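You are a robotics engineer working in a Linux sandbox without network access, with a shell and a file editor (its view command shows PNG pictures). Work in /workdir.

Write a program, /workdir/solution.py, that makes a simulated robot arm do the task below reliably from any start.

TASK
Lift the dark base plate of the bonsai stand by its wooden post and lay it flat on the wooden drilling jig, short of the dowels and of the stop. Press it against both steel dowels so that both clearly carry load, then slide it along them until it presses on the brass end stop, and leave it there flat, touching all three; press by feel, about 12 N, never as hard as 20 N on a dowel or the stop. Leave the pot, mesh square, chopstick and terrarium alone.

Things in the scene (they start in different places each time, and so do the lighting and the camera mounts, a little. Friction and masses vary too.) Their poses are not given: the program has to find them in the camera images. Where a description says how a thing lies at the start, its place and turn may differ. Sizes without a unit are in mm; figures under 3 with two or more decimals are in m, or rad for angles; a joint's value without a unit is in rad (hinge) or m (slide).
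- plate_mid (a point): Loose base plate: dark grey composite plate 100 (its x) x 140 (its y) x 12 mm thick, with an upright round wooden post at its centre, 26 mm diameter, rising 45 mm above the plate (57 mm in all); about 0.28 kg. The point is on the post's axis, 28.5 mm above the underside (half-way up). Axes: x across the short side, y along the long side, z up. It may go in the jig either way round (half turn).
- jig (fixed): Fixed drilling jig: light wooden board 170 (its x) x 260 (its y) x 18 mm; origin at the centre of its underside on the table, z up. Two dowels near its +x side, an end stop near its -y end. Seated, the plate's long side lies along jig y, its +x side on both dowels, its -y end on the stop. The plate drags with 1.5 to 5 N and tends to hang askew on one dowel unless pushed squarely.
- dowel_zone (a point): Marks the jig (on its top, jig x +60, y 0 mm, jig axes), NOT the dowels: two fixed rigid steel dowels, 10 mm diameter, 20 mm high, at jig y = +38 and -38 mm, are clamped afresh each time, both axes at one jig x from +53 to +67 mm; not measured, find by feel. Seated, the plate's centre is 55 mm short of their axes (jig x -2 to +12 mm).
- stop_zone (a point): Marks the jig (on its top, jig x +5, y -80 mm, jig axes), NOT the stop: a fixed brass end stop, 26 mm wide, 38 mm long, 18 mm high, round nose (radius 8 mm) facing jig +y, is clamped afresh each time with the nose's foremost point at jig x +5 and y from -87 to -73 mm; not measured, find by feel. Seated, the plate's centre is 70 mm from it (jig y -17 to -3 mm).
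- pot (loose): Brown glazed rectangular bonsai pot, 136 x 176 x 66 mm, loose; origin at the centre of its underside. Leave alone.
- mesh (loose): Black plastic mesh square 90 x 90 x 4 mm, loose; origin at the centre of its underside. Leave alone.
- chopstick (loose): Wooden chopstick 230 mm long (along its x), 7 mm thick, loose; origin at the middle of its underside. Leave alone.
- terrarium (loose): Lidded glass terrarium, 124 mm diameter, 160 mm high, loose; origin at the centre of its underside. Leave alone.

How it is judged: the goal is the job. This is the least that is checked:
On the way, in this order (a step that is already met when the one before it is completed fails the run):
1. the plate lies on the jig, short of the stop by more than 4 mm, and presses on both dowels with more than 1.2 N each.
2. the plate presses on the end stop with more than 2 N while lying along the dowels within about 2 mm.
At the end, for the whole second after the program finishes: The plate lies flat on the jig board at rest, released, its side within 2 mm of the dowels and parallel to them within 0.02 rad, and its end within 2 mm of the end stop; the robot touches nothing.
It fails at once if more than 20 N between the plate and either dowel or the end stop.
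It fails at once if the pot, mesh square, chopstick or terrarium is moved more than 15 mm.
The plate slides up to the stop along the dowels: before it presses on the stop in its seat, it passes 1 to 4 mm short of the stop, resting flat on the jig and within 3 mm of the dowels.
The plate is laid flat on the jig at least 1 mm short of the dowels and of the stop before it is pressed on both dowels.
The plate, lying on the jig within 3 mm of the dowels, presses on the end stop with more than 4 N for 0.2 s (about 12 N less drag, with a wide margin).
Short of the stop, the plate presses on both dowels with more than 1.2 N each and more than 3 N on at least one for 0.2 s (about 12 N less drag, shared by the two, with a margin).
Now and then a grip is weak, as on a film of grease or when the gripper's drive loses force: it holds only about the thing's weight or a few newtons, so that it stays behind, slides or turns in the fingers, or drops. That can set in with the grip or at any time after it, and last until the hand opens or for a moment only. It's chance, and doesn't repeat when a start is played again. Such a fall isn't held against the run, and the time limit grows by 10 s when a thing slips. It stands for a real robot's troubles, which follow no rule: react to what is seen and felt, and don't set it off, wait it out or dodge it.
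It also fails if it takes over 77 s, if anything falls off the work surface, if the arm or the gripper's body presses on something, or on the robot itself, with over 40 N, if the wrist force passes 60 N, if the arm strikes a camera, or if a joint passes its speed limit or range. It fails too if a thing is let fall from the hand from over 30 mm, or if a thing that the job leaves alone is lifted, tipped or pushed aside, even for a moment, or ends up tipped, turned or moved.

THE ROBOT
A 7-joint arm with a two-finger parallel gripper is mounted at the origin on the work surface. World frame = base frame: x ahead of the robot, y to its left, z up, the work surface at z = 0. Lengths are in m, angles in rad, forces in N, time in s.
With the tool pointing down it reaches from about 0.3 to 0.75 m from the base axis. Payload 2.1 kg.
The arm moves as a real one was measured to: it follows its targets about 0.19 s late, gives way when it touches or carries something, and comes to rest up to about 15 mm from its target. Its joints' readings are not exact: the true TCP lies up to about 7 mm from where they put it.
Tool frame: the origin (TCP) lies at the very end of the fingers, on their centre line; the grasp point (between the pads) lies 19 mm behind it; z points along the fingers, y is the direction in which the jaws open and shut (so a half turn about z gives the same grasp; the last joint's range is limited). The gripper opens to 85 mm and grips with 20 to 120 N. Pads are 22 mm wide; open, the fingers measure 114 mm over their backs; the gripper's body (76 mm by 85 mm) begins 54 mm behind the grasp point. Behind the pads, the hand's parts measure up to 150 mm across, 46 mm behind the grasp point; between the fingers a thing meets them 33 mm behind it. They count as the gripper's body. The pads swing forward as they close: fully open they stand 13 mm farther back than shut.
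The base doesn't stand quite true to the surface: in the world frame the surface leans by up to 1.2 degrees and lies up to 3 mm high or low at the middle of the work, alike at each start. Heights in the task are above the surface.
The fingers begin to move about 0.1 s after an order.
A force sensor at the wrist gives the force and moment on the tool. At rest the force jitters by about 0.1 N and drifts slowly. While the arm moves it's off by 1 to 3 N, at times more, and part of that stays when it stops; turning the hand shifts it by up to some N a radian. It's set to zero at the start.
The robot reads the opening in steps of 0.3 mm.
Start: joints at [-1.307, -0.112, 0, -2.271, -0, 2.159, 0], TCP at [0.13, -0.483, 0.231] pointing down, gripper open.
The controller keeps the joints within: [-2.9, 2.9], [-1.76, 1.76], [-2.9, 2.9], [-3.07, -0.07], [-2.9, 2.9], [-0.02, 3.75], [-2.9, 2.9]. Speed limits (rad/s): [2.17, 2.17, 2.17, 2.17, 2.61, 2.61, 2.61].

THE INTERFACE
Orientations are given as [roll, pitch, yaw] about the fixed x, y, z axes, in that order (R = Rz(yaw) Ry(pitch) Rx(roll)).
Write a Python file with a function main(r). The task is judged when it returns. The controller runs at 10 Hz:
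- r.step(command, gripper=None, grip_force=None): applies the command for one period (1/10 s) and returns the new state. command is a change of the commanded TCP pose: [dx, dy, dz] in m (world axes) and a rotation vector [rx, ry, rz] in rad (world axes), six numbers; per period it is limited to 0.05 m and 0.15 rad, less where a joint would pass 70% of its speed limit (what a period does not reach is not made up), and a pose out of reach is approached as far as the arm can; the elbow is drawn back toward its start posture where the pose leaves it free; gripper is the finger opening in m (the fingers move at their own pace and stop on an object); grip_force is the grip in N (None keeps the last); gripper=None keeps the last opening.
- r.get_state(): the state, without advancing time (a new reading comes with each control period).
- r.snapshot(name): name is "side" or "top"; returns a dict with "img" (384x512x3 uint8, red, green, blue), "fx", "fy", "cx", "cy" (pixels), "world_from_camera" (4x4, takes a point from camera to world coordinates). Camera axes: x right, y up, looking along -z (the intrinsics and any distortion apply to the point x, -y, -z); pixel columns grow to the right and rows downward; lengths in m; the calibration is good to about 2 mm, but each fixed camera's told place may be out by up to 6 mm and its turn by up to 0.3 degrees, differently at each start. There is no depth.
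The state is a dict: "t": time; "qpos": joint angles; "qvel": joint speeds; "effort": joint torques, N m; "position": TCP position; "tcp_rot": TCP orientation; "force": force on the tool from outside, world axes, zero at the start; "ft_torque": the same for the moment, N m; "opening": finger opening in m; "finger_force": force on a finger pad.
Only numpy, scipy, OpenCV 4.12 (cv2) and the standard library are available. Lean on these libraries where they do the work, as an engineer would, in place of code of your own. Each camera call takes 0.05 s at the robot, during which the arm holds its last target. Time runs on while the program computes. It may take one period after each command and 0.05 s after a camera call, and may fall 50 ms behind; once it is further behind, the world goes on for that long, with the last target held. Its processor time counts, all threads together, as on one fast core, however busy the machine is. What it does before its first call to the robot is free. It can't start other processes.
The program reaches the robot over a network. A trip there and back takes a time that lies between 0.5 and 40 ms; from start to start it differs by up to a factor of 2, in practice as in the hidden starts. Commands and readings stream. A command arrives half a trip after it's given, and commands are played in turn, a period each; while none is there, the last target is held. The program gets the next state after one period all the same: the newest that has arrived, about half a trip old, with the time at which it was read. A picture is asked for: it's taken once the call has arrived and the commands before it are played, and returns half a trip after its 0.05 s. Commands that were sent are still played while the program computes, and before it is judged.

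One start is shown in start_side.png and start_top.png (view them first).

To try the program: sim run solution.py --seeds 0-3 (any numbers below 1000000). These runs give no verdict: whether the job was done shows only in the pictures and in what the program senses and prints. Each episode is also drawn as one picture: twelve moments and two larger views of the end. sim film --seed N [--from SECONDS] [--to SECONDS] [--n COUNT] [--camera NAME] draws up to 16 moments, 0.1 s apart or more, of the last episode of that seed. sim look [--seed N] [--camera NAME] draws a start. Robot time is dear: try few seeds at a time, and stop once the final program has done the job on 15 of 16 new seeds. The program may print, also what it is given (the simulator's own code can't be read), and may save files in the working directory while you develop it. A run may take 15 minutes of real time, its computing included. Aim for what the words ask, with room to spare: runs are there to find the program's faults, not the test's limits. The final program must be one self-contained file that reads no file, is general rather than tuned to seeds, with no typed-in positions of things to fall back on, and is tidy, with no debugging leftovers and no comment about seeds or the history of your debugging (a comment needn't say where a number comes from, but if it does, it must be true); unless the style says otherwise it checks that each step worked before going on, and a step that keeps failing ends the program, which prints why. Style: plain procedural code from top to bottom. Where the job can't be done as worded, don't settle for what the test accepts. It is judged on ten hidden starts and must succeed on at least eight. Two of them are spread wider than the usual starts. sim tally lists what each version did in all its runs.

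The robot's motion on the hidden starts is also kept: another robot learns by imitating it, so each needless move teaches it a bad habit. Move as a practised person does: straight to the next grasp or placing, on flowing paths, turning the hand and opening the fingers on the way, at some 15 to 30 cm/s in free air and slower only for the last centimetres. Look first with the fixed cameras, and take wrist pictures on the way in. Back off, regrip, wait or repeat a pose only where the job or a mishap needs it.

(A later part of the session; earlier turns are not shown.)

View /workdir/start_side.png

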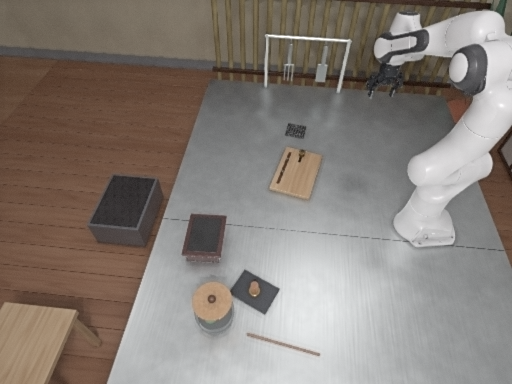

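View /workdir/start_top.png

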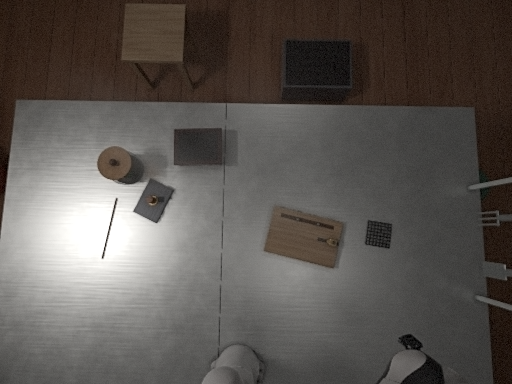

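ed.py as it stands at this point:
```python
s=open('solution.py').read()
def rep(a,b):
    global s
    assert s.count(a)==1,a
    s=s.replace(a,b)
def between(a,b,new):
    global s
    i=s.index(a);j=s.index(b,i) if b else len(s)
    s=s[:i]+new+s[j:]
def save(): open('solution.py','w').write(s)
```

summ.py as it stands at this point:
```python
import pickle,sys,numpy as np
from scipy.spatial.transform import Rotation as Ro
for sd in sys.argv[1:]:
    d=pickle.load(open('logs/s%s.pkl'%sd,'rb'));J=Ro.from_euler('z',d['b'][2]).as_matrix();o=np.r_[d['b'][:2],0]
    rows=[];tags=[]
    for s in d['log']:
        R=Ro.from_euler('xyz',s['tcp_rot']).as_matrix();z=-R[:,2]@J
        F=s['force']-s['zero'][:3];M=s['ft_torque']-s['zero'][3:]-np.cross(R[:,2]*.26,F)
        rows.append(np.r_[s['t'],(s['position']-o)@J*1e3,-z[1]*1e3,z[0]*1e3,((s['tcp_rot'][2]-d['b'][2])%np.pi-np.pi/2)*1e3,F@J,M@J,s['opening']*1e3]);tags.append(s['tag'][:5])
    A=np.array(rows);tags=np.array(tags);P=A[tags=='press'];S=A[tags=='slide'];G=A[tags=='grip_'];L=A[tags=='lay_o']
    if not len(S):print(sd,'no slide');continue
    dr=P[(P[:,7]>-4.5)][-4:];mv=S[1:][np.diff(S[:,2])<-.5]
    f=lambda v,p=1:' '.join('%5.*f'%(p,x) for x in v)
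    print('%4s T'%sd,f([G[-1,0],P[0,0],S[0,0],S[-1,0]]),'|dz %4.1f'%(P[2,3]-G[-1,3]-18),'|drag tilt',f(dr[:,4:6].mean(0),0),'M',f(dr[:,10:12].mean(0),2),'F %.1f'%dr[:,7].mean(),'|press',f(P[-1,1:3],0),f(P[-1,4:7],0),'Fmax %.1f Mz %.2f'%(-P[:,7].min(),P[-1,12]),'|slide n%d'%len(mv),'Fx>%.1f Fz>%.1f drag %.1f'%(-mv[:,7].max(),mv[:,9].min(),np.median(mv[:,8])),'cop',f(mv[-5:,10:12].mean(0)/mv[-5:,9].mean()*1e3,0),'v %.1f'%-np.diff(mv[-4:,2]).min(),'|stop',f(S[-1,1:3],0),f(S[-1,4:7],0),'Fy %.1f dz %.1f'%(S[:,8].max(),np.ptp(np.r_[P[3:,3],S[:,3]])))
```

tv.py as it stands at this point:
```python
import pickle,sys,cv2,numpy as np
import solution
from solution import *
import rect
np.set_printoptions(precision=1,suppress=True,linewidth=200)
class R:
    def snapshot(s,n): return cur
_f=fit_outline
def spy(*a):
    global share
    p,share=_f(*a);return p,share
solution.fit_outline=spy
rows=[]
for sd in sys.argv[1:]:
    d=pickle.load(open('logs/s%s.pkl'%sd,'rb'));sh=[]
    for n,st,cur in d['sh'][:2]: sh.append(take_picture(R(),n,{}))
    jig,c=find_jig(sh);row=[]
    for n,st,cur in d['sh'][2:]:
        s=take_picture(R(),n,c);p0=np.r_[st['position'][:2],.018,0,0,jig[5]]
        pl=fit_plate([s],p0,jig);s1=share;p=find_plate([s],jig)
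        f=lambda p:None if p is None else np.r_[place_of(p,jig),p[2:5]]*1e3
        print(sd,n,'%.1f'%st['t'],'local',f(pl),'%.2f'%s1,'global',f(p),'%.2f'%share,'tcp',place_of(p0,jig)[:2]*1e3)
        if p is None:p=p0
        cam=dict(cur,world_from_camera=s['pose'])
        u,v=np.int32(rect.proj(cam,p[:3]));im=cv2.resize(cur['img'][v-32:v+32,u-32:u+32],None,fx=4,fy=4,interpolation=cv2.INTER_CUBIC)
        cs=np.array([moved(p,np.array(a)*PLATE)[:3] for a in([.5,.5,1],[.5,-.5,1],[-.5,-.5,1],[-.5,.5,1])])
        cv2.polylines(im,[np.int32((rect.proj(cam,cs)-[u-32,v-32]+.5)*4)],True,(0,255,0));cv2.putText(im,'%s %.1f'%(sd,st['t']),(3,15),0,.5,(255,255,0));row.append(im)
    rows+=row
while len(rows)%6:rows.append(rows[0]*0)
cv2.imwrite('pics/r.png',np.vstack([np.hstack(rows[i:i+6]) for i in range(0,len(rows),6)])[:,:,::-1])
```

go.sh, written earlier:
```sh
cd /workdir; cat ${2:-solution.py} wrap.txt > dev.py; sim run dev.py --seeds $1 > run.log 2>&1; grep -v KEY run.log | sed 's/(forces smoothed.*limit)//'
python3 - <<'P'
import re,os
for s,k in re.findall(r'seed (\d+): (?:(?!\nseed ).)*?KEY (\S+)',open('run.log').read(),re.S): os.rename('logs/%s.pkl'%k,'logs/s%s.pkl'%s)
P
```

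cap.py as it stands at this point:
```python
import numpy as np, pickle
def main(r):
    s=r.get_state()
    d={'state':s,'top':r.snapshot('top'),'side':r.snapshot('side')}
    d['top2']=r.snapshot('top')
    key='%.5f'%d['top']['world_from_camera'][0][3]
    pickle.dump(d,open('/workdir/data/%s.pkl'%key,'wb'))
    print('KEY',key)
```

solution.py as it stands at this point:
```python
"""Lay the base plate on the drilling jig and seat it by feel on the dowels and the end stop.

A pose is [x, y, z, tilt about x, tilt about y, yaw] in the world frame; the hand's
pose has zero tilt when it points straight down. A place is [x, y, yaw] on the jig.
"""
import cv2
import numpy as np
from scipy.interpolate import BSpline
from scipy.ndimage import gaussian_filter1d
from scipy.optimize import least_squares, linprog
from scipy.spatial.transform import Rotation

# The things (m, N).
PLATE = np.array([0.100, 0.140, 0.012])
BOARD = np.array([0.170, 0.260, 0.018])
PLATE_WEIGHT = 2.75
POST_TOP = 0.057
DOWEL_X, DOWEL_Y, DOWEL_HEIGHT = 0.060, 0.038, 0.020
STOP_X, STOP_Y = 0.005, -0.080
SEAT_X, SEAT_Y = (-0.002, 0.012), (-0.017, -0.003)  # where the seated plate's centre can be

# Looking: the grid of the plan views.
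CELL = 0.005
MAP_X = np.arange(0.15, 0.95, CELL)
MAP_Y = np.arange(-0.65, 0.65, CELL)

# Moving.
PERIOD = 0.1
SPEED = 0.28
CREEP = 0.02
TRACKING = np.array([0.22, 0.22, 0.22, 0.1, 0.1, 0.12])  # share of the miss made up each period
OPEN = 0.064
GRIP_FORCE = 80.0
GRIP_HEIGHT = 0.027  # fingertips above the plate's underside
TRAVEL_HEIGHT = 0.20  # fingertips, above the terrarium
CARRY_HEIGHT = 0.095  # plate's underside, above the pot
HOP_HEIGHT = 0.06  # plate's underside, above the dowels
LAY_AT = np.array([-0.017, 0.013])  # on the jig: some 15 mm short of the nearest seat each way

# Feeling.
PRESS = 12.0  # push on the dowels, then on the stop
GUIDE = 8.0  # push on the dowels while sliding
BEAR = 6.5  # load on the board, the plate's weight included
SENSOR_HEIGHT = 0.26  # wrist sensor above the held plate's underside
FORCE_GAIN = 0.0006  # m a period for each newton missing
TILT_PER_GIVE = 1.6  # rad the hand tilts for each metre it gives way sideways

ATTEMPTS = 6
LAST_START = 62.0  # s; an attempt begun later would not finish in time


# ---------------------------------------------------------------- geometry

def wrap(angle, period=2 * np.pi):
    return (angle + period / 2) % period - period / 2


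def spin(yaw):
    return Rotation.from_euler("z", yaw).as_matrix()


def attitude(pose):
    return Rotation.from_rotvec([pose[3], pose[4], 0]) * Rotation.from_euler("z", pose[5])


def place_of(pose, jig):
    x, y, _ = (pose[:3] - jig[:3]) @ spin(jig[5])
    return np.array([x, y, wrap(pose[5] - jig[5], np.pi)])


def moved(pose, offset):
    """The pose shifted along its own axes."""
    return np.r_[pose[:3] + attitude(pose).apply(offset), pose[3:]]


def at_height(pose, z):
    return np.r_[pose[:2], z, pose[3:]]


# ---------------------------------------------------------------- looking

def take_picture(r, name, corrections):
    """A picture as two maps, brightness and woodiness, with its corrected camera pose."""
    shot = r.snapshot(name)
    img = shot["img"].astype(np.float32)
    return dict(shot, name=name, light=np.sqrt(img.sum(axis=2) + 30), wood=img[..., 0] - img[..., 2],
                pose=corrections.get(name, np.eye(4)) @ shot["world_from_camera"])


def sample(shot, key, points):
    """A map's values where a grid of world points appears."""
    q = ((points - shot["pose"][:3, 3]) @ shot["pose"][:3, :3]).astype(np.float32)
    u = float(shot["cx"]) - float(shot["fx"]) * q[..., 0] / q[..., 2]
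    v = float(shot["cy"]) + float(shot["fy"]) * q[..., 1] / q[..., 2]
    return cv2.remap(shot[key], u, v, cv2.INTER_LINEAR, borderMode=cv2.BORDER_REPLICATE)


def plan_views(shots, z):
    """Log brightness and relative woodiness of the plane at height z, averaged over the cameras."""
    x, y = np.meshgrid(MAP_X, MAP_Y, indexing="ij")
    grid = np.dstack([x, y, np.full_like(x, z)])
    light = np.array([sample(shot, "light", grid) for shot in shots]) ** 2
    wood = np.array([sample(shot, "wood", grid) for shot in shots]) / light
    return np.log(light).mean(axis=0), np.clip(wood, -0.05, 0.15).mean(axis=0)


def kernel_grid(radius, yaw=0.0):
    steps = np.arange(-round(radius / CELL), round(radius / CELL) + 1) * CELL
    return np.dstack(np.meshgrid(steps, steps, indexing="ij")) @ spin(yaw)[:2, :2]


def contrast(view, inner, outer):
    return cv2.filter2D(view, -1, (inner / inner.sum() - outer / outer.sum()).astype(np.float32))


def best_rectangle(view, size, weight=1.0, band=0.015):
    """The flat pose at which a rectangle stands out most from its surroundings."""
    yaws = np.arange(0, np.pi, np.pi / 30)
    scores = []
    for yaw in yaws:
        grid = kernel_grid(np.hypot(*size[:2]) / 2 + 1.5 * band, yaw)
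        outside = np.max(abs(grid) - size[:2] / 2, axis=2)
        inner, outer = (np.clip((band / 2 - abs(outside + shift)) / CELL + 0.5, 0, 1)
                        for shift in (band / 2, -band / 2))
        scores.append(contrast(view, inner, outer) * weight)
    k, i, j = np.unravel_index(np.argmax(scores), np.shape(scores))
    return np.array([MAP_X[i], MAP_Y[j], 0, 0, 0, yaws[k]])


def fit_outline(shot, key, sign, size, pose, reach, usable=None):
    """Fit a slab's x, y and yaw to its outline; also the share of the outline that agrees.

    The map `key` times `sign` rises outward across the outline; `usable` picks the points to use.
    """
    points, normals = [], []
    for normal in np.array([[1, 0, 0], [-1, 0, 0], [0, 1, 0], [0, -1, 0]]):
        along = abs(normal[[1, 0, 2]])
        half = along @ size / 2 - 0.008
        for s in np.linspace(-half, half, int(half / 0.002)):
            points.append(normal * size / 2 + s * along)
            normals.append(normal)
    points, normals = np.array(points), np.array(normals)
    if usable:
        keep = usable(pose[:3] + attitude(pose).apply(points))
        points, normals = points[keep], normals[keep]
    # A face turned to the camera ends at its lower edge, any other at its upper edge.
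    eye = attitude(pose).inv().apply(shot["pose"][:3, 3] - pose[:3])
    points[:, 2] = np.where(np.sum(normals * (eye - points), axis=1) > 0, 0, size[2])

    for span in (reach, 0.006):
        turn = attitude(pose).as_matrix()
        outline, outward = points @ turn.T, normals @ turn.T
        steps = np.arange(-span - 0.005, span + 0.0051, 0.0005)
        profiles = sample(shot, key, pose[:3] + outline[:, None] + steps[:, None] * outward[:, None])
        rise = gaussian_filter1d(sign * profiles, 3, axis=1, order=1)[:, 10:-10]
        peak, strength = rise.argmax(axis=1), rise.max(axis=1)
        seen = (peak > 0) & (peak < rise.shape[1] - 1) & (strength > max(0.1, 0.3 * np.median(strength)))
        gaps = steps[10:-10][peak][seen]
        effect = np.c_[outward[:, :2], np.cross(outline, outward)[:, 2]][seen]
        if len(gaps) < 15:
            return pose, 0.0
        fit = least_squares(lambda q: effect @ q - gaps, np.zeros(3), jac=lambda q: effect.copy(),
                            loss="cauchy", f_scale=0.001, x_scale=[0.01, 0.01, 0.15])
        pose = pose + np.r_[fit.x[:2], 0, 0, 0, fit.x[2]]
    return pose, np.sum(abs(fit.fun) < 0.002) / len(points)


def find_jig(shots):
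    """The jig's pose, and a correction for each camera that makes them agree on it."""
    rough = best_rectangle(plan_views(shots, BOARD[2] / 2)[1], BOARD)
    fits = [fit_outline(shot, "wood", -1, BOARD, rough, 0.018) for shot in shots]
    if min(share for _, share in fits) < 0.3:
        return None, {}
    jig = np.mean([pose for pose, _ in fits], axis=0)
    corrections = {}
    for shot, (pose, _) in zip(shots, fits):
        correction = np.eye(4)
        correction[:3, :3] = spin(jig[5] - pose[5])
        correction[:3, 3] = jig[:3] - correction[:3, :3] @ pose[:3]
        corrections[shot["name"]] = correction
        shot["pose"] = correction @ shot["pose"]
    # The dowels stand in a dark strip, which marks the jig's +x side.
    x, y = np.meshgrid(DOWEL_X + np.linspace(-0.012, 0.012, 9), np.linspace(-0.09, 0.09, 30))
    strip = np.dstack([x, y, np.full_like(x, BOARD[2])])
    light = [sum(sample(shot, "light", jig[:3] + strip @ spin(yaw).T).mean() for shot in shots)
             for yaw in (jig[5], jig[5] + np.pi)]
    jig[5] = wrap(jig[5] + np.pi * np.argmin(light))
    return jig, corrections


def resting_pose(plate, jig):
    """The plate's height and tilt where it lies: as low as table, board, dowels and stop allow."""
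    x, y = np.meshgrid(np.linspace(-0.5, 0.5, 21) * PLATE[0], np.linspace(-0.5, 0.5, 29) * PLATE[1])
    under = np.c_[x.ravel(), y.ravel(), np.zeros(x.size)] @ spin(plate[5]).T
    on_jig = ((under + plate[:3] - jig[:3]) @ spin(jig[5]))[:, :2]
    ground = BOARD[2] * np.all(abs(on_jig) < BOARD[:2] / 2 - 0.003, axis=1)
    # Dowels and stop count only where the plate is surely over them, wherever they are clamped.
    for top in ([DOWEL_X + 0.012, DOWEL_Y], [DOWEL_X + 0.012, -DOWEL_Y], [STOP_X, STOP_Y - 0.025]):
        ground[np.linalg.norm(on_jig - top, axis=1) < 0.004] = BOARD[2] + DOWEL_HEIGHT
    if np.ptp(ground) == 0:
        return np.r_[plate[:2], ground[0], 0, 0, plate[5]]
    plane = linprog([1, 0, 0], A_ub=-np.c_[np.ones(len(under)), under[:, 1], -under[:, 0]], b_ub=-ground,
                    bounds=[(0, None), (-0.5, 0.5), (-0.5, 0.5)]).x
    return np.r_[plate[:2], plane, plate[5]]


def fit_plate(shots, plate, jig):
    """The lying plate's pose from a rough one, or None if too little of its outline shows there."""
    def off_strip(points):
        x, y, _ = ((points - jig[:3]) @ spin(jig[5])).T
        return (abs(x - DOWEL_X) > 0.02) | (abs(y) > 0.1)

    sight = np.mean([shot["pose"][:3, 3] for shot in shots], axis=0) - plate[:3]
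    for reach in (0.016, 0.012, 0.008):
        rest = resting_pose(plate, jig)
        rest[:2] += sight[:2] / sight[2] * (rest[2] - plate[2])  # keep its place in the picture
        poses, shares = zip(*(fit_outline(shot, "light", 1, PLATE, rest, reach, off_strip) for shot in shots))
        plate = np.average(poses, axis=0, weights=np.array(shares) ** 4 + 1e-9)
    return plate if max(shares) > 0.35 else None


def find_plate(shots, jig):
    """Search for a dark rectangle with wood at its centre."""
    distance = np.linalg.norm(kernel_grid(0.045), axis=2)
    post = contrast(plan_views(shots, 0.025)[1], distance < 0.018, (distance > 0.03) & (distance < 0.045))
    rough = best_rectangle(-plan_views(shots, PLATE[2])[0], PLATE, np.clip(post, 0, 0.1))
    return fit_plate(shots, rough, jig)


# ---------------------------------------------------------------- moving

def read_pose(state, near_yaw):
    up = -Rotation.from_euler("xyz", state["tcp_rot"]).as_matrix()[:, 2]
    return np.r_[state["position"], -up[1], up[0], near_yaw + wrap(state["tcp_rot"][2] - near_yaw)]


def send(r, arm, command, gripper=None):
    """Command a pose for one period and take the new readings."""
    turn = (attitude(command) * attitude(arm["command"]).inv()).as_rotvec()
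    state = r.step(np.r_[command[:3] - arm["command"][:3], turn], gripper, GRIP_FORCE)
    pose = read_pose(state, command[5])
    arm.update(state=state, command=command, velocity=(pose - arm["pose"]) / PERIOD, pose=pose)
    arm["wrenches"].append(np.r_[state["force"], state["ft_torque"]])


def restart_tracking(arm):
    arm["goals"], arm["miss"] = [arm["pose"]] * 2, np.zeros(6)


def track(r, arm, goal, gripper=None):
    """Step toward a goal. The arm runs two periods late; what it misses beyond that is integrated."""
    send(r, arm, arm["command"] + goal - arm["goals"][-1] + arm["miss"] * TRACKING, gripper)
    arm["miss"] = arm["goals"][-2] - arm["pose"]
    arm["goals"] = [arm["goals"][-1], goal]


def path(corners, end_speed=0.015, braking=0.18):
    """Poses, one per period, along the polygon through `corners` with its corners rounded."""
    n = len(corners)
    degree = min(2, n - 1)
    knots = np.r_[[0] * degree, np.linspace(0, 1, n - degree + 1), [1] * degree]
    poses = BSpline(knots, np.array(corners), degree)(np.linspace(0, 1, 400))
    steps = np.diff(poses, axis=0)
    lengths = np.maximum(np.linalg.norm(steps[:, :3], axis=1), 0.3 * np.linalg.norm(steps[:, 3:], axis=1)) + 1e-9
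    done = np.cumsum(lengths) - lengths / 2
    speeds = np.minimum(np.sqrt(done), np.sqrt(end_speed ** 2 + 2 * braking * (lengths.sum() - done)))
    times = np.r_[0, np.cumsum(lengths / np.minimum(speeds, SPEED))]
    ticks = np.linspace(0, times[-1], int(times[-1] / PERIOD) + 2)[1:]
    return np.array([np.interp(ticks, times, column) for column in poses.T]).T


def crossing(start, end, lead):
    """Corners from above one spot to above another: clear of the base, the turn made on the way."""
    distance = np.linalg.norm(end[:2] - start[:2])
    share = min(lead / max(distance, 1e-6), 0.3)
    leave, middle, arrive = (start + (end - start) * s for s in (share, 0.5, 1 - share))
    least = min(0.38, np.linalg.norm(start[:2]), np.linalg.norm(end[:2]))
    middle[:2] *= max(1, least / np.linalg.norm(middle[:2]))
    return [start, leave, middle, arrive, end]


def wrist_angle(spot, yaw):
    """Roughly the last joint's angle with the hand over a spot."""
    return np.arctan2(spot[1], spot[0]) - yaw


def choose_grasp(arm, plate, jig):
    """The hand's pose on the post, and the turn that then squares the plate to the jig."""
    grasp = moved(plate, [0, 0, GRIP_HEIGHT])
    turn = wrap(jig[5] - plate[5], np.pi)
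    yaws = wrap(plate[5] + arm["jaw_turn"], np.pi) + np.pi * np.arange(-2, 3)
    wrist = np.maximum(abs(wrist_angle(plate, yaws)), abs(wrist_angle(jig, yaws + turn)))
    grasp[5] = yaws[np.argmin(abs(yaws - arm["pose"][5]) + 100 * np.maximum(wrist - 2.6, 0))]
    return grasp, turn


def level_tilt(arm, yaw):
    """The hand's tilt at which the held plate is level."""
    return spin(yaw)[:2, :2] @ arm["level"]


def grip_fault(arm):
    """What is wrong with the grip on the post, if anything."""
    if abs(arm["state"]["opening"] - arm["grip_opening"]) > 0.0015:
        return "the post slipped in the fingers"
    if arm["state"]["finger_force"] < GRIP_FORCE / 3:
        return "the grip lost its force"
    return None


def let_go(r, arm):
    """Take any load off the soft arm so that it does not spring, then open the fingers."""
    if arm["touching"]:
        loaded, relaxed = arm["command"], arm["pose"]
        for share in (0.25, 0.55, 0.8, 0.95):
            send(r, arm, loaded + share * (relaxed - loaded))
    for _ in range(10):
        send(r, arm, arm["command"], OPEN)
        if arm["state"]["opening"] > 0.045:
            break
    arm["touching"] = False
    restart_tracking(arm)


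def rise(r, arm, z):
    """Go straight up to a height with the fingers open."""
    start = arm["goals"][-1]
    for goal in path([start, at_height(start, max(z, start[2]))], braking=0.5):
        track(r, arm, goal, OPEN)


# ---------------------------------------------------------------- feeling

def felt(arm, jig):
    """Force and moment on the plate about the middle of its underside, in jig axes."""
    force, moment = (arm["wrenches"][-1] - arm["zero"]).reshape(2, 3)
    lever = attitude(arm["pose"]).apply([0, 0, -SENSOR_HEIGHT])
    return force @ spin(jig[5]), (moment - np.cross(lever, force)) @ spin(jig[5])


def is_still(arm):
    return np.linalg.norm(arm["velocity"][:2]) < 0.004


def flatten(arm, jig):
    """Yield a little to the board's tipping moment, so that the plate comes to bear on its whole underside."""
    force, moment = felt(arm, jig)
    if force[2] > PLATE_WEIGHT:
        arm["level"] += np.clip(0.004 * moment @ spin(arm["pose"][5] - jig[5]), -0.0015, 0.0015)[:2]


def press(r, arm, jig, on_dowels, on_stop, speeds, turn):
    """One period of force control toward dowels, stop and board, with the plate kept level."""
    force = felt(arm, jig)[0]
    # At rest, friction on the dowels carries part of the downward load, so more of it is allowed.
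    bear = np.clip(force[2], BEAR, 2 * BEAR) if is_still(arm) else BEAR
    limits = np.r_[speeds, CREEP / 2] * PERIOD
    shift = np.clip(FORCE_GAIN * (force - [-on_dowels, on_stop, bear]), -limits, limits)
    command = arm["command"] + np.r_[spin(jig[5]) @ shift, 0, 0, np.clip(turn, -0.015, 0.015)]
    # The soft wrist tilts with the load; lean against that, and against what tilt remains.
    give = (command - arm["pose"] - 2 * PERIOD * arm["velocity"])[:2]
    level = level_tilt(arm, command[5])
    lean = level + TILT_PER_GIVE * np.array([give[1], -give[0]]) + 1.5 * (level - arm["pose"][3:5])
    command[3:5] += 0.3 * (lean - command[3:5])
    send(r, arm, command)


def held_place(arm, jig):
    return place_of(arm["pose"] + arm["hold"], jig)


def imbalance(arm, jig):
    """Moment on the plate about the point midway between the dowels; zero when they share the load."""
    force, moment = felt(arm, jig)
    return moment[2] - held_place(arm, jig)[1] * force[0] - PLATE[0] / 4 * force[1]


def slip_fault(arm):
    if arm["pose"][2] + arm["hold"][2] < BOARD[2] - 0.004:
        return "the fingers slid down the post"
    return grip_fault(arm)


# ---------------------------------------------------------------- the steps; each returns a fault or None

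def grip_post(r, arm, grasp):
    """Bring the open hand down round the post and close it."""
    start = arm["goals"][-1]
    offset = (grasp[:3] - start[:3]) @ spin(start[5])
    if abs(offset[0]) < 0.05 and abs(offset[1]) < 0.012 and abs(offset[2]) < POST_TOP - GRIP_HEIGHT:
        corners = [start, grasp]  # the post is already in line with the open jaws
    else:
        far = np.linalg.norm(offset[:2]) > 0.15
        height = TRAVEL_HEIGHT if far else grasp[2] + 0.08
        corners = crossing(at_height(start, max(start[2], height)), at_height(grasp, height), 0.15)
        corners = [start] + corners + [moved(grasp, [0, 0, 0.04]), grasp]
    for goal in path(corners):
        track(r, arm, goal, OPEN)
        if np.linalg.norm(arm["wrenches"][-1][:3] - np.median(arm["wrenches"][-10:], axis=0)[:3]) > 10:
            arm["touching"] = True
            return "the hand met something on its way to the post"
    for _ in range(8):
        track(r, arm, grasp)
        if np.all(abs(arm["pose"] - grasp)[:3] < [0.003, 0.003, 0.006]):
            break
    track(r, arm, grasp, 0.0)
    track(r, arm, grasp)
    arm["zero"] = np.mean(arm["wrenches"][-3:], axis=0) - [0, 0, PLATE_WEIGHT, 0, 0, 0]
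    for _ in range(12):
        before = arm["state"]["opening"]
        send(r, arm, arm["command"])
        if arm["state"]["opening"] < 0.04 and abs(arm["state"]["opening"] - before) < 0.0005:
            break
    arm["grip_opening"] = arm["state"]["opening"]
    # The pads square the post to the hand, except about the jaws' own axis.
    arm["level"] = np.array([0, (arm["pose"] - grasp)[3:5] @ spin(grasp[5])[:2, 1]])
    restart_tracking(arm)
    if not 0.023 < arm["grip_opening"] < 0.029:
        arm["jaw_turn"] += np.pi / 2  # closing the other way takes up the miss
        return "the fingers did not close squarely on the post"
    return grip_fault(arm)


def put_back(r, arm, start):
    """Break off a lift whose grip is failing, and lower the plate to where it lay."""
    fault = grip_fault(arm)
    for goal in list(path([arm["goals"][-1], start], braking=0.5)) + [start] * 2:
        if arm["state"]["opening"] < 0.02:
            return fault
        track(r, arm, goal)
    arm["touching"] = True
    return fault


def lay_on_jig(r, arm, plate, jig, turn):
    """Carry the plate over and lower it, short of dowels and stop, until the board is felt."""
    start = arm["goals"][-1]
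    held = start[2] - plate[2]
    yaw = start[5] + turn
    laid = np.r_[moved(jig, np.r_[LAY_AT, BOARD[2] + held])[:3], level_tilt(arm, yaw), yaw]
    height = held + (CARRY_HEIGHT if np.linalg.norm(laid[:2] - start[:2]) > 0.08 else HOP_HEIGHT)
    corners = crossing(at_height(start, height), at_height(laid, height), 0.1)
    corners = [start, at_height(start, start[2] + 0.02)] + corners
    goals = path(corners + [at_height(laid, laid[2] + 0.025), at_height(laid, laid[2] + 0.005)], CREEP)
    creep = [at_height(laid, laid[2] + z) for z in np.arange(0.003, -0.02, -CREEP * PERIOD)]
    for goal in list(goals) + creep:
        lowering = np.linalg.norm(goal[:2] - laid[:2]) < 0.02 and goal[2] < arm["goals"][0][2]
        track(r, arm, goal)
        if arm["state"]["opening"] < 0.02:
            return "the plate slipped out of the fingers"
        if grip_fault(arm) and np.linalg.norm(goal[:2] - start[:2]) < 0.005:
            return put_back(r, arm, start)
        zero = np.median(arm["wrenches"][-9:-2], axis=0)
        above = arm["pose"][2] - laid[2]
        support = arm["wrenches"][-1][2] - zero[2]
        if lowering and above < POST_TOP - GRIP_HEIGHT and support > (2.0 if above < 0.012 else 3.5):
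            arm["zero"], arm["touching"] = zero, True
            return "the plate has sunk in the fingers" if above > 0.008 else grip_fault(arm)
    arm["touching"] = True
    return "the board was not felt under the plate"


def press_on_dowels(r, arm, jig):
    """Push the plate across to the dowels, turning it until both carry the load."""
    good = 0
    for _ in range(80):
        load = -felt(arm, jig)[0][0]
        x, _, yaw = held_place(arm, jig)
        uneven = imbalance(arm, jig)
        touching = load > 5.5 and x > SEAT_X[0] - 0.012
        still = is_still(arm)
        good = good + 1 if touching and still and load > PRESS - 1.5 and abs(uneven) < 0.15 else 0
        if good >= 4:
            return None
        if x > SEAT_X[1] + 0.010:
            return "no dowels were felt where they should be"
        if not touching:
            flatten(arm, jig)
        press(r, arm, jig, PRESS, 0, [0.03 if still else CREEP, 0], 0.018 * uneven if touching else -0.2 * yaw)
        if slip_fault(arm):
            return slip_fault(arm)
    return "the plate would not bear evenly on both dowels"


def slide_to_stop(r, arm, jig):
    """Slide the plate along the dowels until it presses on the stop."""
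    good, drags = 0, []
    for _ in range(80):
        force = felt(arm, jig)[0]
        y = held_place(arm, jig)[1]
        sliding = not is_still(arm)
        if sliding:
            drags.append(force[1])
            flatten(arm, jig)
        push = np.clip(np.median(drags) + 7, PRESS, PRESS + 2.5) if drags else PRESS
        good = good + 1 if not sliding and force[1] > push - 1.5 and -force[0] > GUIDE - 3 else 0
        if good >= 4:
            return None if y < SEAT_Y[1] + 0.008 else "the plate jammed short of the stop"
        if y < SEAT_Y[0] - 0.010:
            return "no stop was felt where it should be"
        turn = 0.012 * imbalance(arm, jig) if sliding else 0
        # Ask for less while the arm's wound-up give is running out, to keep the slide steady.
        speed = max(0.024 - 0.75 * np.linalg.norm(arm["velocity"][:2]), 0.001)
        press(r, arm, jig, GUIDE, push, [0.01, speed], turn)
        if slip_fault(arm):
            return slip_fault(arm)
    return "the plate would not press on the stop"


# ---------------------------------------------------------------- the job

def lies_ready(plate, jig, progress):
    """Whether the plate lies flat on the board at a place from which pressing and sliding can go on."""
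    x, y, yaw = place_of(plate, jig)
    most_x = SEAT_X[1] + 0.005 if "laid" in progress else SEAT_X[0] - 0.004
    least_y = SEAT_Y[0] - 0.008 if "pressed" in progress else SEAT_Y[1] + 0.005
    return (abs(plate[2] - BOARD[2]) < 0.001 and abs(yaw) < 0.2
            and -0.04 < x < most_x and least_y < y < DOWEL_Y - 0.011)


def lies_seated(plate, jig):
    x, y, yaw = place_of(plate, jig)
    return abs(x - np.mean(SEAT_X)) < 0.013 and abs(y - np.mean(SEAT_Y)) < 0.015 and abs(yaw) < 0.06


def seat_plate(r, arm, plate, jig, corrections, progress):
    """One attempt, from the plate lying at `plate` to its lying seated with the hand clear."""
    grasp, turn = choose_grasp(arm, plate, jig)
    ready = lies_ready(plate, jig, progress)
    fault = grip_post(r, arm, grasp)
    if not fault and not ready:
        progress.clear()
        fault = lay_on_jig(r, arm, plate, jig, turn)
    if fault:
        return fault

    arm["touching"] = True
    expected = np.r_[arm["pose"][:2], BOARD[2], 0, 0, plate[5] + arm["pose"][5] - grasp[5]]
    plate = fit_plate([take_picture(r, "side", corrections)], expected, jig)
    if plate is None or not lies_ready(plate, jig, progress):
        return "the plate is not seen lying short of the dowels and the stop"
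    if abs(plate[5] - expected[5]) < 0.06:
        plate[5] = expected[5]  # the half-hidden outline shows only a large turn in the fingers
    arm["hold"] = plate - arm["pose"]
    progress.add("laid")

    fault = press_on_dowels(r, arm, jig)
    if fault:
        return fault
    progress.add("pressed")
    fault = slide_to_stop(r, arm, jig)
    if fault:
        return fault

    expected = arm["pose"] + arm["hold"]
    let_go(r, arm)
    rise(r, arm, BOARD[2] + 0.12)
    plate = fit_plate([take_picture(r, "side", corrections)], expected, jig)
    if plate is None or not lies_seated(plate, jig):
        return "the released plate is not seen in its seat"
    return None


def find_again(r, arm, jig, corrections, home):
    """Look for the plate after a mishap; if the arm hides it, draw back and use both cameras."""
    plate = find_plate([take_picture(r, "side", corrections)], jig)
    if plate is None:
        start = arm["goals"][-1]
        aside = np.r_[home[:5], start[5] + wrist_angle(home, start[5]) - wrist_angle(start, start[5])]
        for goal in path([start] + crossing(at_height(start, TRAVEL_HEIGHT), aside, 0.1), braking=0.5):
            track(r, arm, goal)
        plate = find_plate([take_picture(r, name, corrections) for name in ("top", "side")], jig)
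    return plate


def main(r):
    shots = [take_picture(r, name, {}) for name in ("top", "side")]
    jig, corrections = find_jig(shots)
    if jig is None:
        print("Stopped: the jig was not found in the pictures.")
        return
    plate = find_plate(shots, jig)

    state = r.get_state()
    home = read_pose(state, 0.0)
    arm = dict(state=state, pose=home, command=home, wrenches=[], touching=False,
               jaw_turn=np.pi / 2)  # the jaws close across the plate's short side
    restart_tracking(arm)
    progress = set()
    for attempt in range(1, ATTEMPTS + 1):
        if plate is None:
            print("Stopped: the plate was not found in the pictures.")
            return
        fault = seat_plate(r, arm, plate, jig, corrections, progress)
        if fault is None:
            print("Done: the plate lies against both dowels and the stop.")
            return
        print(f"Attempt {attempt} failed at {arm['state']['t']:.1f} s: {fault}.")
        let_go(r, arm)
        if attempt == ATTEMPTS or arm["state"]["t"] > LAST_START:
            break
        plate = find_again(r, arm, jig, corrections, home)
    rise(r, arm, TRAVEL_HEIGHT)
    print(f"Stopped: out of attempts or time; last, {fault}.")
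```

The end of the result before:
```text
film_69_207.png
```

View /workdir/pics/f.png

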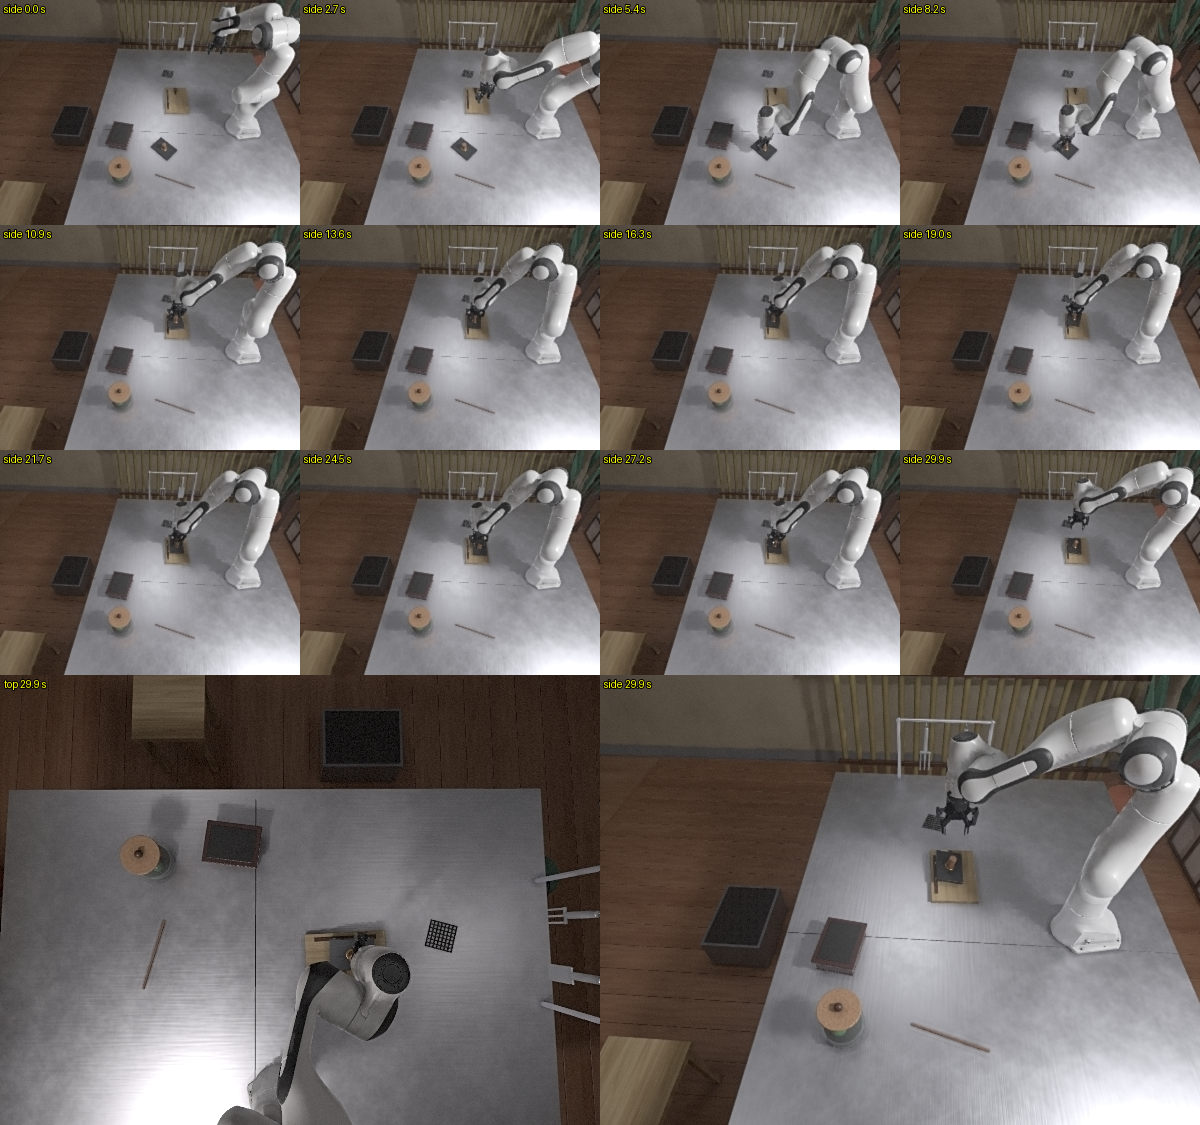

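```bash
cd /workdir; python3 - <<'E'
from ed import *
between("    # The dowels stand in a dark strip","def resting_pose",'''    turned = jig + [0, 0, 0, 0, 0, np.pi]
    return max(jig, turned, key=lambda pose: strip_darkness(shots, pose)), corrections


''')
rep("def find_jig(",'''def strip_darkness(shots, jig):
    """How much darker than the wood on both its flanks the dowels' strip is, if the jig lies this way round."""
    x, y = np.meshgrid(DOWEL_X + np.arange(-20, 21) * 0.001, np.linspace(-0.09, 0.09, 40))
    points = jig[:3] + np.dstack([x, y, np.full_like(x, BOARD[2])]) @ spin(jig[5]).T
    across = np.mean([np.log(sample(shot, "light", points)) for shot in shots], axis=(0, 1))
    return np.max(np.minimum(across[:-24], across[24:]) - across[12:-12])


def find_jig(''')
save()
E
sim run cap.py --seeds 1000-1079 > cap.log; python3 - <<'E'
import re,os
t=open('/workdir/cap.log').read()
for s,k in re.findall(r'seed (\d+):.*?KEY (\S+)',t,re.S):
    if os.path.exists('/workdir/data/%s.pkl'%k): os.rename('/workdir/data/%s.pkl'%k,'/workdir/data/s%s.pkl'%s)
E
cat > tp3.py <<'E'
import pickle,glob,solution
from solution import *
np.set_printoptions(precision=3,suppress=True,linewidth=200)
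class R:
    def snapshot(s,n): return d[n]
_f=fit_outline;SH=[]
def spy(*a):
    p,s=_f(*a);SH.append((p,s));return p,s
solution.fit_outline=spy
rows=[];names=[]
for f in sorted(glob.glob('data/s*.pkl'))+sorted(glob.glob('logs/s[12]??.pkl')):
    d=pickle.load(open(f,'rb'))
    if 'sh' in d:d={n:x for n,_,x in d['sh'][:2]}
    SH.clear();sh=[take_picture(R(),n,{}) for n in('top','side')]
    jig,c=find_jig(sh)
    if jig is None: print(f,'NO JIG',SH);continue
    jd=(SH[0][0]-SH[1][0])[[0,1,5]];js=[SH[0][1],SH[1][1]]
    p=find_plate(sh,jig)
    if p is None: print(f,'NO PLATE');continue
    rows.append(np.r_[jig[:2],wrap(jig[5]),strip_darkness(sh,jig),strip_darkness(sh,jig+[0,0,0,0,0,np.pi]),js,jd,p[:3],SH[-2][1],SH[-1][1],(SH[-2][0]-SH[-1][0])[[0,1,5]]]);names.append(f)
A=np.array(rows);print(len(A))
for i,n in enumerate('jx jy jyaw strip other jtop jside jdx jdy jdyaw px py pz ptop pside pdx pdy pdyaw'.split()):
    print('%6s %.4f %.4f sd %.4f'%(n,A[:,i].min(),A[:,i].max(),A[:,i].std()),names[A[:,i].argmin()],names[A[:,i].argmax()])
E
python3 tp3.py
```

```text
126
    jx 0.3777 0.6498 sd 0.0641 data/s11.pkl data/s9.pkl
    jy -0.2974 -0.0037 sd 0.0681 data/s1045.pkl data/s1033.pkl
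  jyaw -0.2961 0.2944 sd 0.1703 data/s0.pkl data/s1014.pkl
 strip 0.2423 0.5198 sd 0.0507 data/s1077.pkl data/s1015.pkl
 other -0.0047 0.0427 sd 0.0111 data/s1044.pkl data/s1014.pkl
  jtop 0.6869 0.9343 sd 0.0525 data/s1016.pkl data/s5.pkl
 jside 0.5051 0.9040 sd 0.0602 logs/s115.pkl logs/s111.pkl
   jdx -0.0131 0.0127 sd 0.0056 data/s1047.pkl data/s1074.pkl
   jdy -0.0164 0.0161 sd 0.0067 logs/s109.pkl data/s1067.pkl
 jdyaw -0.0180 0.0092 sd 0.0051 data/s1077.pkl logs/s206.pkl
    px 0.3716 0.6598 sd 0.0753 data/s1033.pkl data/s1049.pkl
    py 0.0641 0.3567 sd 0.0729 data/s1026.pkl logs/s203.pkl
    pz 0.0000 0.0000 sd 0.0000 data/s0.pkl data/s0.pkl
  ptop 0.6635 1.0000 sd 0.0816 data/s1065.pkl data/s1040.pkl
 pside 0.5192 1.0000 sd 0.1046 data/s1030.pkl data/s1031.pkl
   pdx -0.0045 0.0047 sd 0.0015 data/s1077.pkl data/s0.pkl
   pdy -0.0060 0.0041 sd 0.0021 data/s1069.pkl data/s1045.pkl
 pdyaw -0.0351 0.0270 sd 0.0084 logs/s103.pkl logs/s113.pkl
```

```bash
cd /workdir; python3 - <<'E'
from ed import *
rep('''    turned = jig + [0, 0, 0, 0, 0, np.pi]
    return max(jig, turned, key=lambda pose: strip_darkness(shots, pose)), corrections
''','''    margin = strip_darkness(shots, jig) - strip_darkness(shots, jig + [0, 0, 0, 0, 0, np.pi])
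    if abs(margin) < 0.05:
        return None, {}
    jig[5] = wrap(jig[5] if margin > 0 else jig[5] + np.pi)
    return jig, corrections
''')
save()
E
python3 tp3.py | head -5; bash go.sh 207 | grep -v drawn; bash go.sh 300-311 | grep -v "drawn\|printed"; python3 summ.py 207 `seq 300 311`; python3 tv.py `seq 300 311` | sed 's/global.*tcp/tcp/'
```

View /workdir/pics/r.png

```text
126
    jx 0.3777 0.6498 sd 0.0641 data/s11.pkl data/s9.pkl
    jy -0.2974 -0.0037 sd 0.0681 data/s1045.pkl data/s1033.pkl
  jyaw -0.2961 0.2944 sd 0.1703 data/s0.pkl data/s1014.pkl
 strip 0.2423 0.5198 sd 0.0507 data/s1077.pkl data/s1015.pkl
seed 207: ran (17.26 s, 0.22 s of it while the program computed)
  peaks : {'wrist_N': 15.47, 'joint_speed': 0.37}
  printed:
    Done: the plate lies against both dowels and the stop.
1 run
seed 300: ran (18.19 s, 0.23 s of it while the program computed)
  peaks : {'wrist_N': 16.91, 'joint_speed': 0.39}
    Done: the plate lies against both dowels and the stop.
seed 301: ran (19.15 s, 0.2 s of it while the program computed)
  peaks : {'wrist_N': 15.17, 'joint_speed': 0.42}
    Done: the plate lies against both dowels and the stop.
seed 302: ran (16.88 s, 0.23 s of it while the program computed)
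  peaks : {'wrist_N': 18.59, 'joint_speed': 0.41}
    Done: the plate lies against both dowels and the stop.
seed 303: ran (19.77 s, 0.22 s of it while the program computed)
  peaks : {'wrist_N': 16.64, 'joint_speed': 0.39}
    Done: the plate lies against both dowels and the stop.
seed 304: ran (17.92 s, 0.17 s of it while the program computed)
  peaks : {'wrist_N': 14.78, 'joint_speed': 0.38}
    Done: the plate lies against both dowels and the stop.
seed 305: ran (17.06 s, 0.2 s of it while the program computed)
  peaks : {'wrist_N': 15.51, 'joint_speed': 0.35}
    Done: the plate lies against both dowels and the stop.
seed 306: ran (16.87 s, 0.21 s of it while the program computed)
  peaks : {'wrist_N': 16.54, 'joint_speed': 0.6}
    Done: the plate lies against both dowels and the stop.
seed 307: ran (18.55 s, 0.22 s of it while the program computed)
  peaks : {'wrist_N': 15.4, 'joint_speed': 0.37}
    Done: the plate lies against both dowels and the stop.
seed 308: ran (16.56 s, 0.19 s of it while the program computed)
  peaks : {'wrist_N': 16.23, 'joint_speed': 0.36}
    Done: the plate lies against both dowels and the stop.
seed 309: ran (18.36 s, 0.21 s of it while the program computed)
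  peaks : {'wrist_N': 17.54, 'joint_speed': 0.36}
    Done: the plate lies against both dowels and the stop.
seed 310: ran (17.86 s, 0.21 s of it while the program computed)
  peaks : {'wrist_N': 15.07, 'joint_speed': 0.34}
    Done: the plate lies against both dowels and the stop.
seed 311: ran (18.75 s, 0.22 s of it while the program computed)
  peaks : {'wrist_N': 16.21, 'joint_speed': 0.55}
    Done: the plate lies against both dowels and the stop.
12 run
 207 T   5.6   9.4  11.8  14.3 |dz -3.2 |drag tilt    -4    -5 M  0.31  0.12 F -2.2 |press    11     9    11     4    -1 Fmax 11.6 Mz -0.01 |slide n11 Fx>7.4 Fz>6.2 drag 3.4 cop    -9    -5 v 1.3 |stop    11    -6    -0     4     2 Fy 11.8 dz 0.6
 300 T   5.5   9.5  11.7  15.2 |dz -2.6 |drag tilt     1    -2 M  0.16  0.03 F -1.7 |press    12    13    11     9     4 Fmax 12.7 Mz -0.08 |slide n20 Fx>5.5 Fz>6.0 drag 2.6 cop    -4     1 v 1.4 |stop    12   -16     0     3     8 Fy 11.7 dz 0.8
 301 T   6.1  10.5  13.1  16.2 |dz  0.1 |drag tilt   -19    -9 M -0.28  0.21 F -2.5 |press    10     6   -12     7    -3 Fmax 11.5 Mz -0.02 |slide n15 Fx>8.0 Fz>6.3 drag 2.5 cop   -17    -1 v 1.5 |stop    10   -17   -26     4    -7 Fy 11.5 dz 1.3
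 302 T   5.4   9.3  11.2  13.9 |dz -0.6 |drag tilt    -6    -6 M -0.40  0.34 F -1.5 |press    -2    12   -13     1     8 Fmax 14.1 Mz -0.20 |slide n13 Fx>4.6 Fz>3.9 drag 3.1 cop   -19     1 v 1.1 |stop    -2    -7   -32     4     5 Fy 11.9 dz 1.0
 303 T   6.2  10.7  13.1  16.8 |dz -2.5 |drag tilt   -21   -12 M -0.31  0.39 F -1.8 |press    11    10   -20     9     2 Fmax 12.4 Mz -0.06 |slide n20 Fx>6.6 Fz>6.2 drag 2.8 cop     8     9 v 1.3 |stop    11   -19   -32     6     2 Fy 11.9 dz 1.4
 304 T   5.7   8.9  11.2  15.0 |dz -1.7 |drag tilt   -10   -13 M -0.23  0.43 F -2.1 |press     6    10    -9     6   -11 Fmax 11.3 Mz -0.10 |slide n19 Fx>7.6 Fz>6.2 drag 2.5 cop    18    -5 v 1.6 |stop     6   -20   -15     6   -16 Fy 11.2 dz 0.9
 305 T   5.5   8.8  10.9  14.1 |dz -2.5 |drag tilt   -12   -14 M -0.13  0.37 F -1.5 |press     3    13   -13     9    -8 Fmax 11.2 Mz -0.04 |slide n13 Fx>7.0 Fz>6.0 drag 2.5 cop    29   -16 v 2.3 |stop     3    -9   -13     5   -10 Fy 11.6 dz 1.1
 306 T   4.9   8.1  11.0  13.9 |dz -1.2 |drag tilt   -16    -9 M -0.30  0.40 F -1.3 |press    12     5   -14     3    11 Fmax 12.2 Mz -0.09 |slide n15 Fx>7.3 Fz>6.4 drag 2.8 cop    -8     3 v 1.3 |stop    12   -17   -33     5    13 Fy 12.0 dz 1.0
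 307 T   5.1   8.4  11.2  15.6 |dz  0.9 |drag tilt     4   -11 M  0.38  0.17 F -2.6 |press     2    12    20     1     3 Fmax 12.1 Mz -0.21 |slide n27 Fx>7.6 Fz>6.0 drag 3.8 cop    -6     8 v 1.4 |stop     1   -27    15     4    -2 Fy 12.7 dz 0.9
 308 T   5.2   8.2  10.4  13.6 |dz -2.7 |drag tilt    -8   -12 M  0.35  0.40 F -1.5 |press     9    10     2     6     7 Fmax 11.2 Mz -0.08 |slide n14 Fx>6.9 Fz>6.5 drag 3.4 cop     5     2 v 1.3 |stop     9   -11    -3     3     7 Fy 13.0 dz 0.9
 309 T   5.9  10.0  11.6  15.4 |dz -6.2 |drag tilt     0    -6 M  0.34  0.29 F -1.5 |press    -4    13    11     2   -17 Fmax 12.2 Mz -0.11 |slide n25 Fx>7.5 Fz>5.9 drag 3.5 cop    -2    -2 v 1.4 |stop    -4   -23     8     2   -20 Fy 11.8 dz 0.4
 310 T   5.3   8.8  10.8  14.9 |dz -0.1 |drag tilt    -4   -12 M  0.35  0.44 F -2.2 |press     3    14    10    10     2 Fmax 11.2 Mz -0.08 |slide n25 Fx>6.7 Fz>6.1 drag 2.9 cop    -2    -2 v 1.5 |stop     3   -23     5     6     0 Fy 11.5 dz 1.0
 311 T   6.1   9.6  11.7  15.8 |dz -0.1 |drag tilt    -5   -11 M -0.29  0.02 F -1.0 |press     2    12    -9    -0    -7 Fmax 11.1 Mz -0.08 |slide n24 Fx>7.2 Fz>6.0 drag 3.3 cop    -7     2 v 1.6 |stop     1   -23   -35     0   -11 Fy 12.9 dz 1.2
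300 side 9.4 local [-17.2  13.8  -0.1  18.    0.    0. ] 0.73 tcp [-13.   12.1]
300 side 16.9 local [  8.9 -12.8  -2.1  18.    0.    0. ] 0.73 tcp [ 16.6 -15.4]
301 side 10.4 local [-14.8  11.5   5.4  18.    0.    0. ] 0.60 tcp [-14.3  11.2]
301 side 17.9 local [11.6 -9.3  4.5 18.   0.   0. ] 0.82 tcp [ 13.7 -17.2]
302 side 9.2 local [-10.5  14.9   3.5  18.    0.    0. ] 0.72 tcp [-13.5  11.1]
302 side 15.6 local [ 1.3 -0.6  4.6 18.   0.   0. ] 0.93 tcp [ 2.3 -6.5]
303 side 10.6 local [-14.   11.6  -2.6  18.    0.    0. ] 0.62 tcp [-12.2  11.7]
303 side 18.5 local [  9.1 -13.1 -11.5  18.    0.    0. ] 0.78 tcp [ 15.1 -18.5]
304 side 8.8 local [-17.8  11.7   5.1  18.    0.    0. ] 0.77 tcp [-12.3  10.9]
304 side 16.6 local [  1.5 -18.7   4.5  18.    0.    0. ] 0.94 tcp [ 10.1 -20.9]
305 side 8.7 local [-18.4   3.1   7.   18.    0.    0. ] 0.60 tcp [-14.   13.7]
305 side 15.8 local [ -0.3  -6.7 -16.1  18.    0.    0. ] 0.87 tcp [  7.3 -10. ]
306 side 8.0 local [-16.5  13.8  12.   18.    0.    0. ] 0.72 tcp [-14.    9.9]
306 side 15.6 local [12.  -9.9 -5.3 18.   0.   0. ] 0.75 tcp [ 17.3 -17.7]
307 side 8.3 local [-14.7  20.8  -8.   18.    0.    0. ] 0.71 tcp [-13.9  12. ]
307 side 17.2 local [  2.5 -15.4  -5.1  18.    0.    0. ] 0.71 tcp [  5.3 -27.4]
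308 side 8.1 local [-22.8  11.8 -15.3  18.    0.    0. ] 0.70 tcp [-13.7  13.9]
308 side 15.2 local [  2.2 -11.   22.8  18.    0.    0. ] 0.76 tcp [ 13.8 -11.2]
309 side 9.9 local [-11.3  16.3 -14.5  18.    0.    0. ] 0.53 tcp [-15.4  12. ]
309 side 17.1 local [  2.4 -17.1   1.3  18.    0.    0. ] 0.72 tcp [  1.2 -23.7]
310 side 8.7 local [-15.6  15.7   7.1  18.    0.    0. ] 0.74 tcp [-13.1  12.2]
310 side 16.6 local [  1.1 -17.6   3.8  18.    0.    0. ] 0.85 tcp [  6.4 -22.8]
311 side 9.5 local [-19.   17.3  -7.7  18.    0.    0. ] 0.62 tcp [-15.9  14.8]
311 side 17.4 local [ -0.1 -15.7   5.3  18.    0.    0. ] 0.79 tcp [  5.2 -24. ]
```

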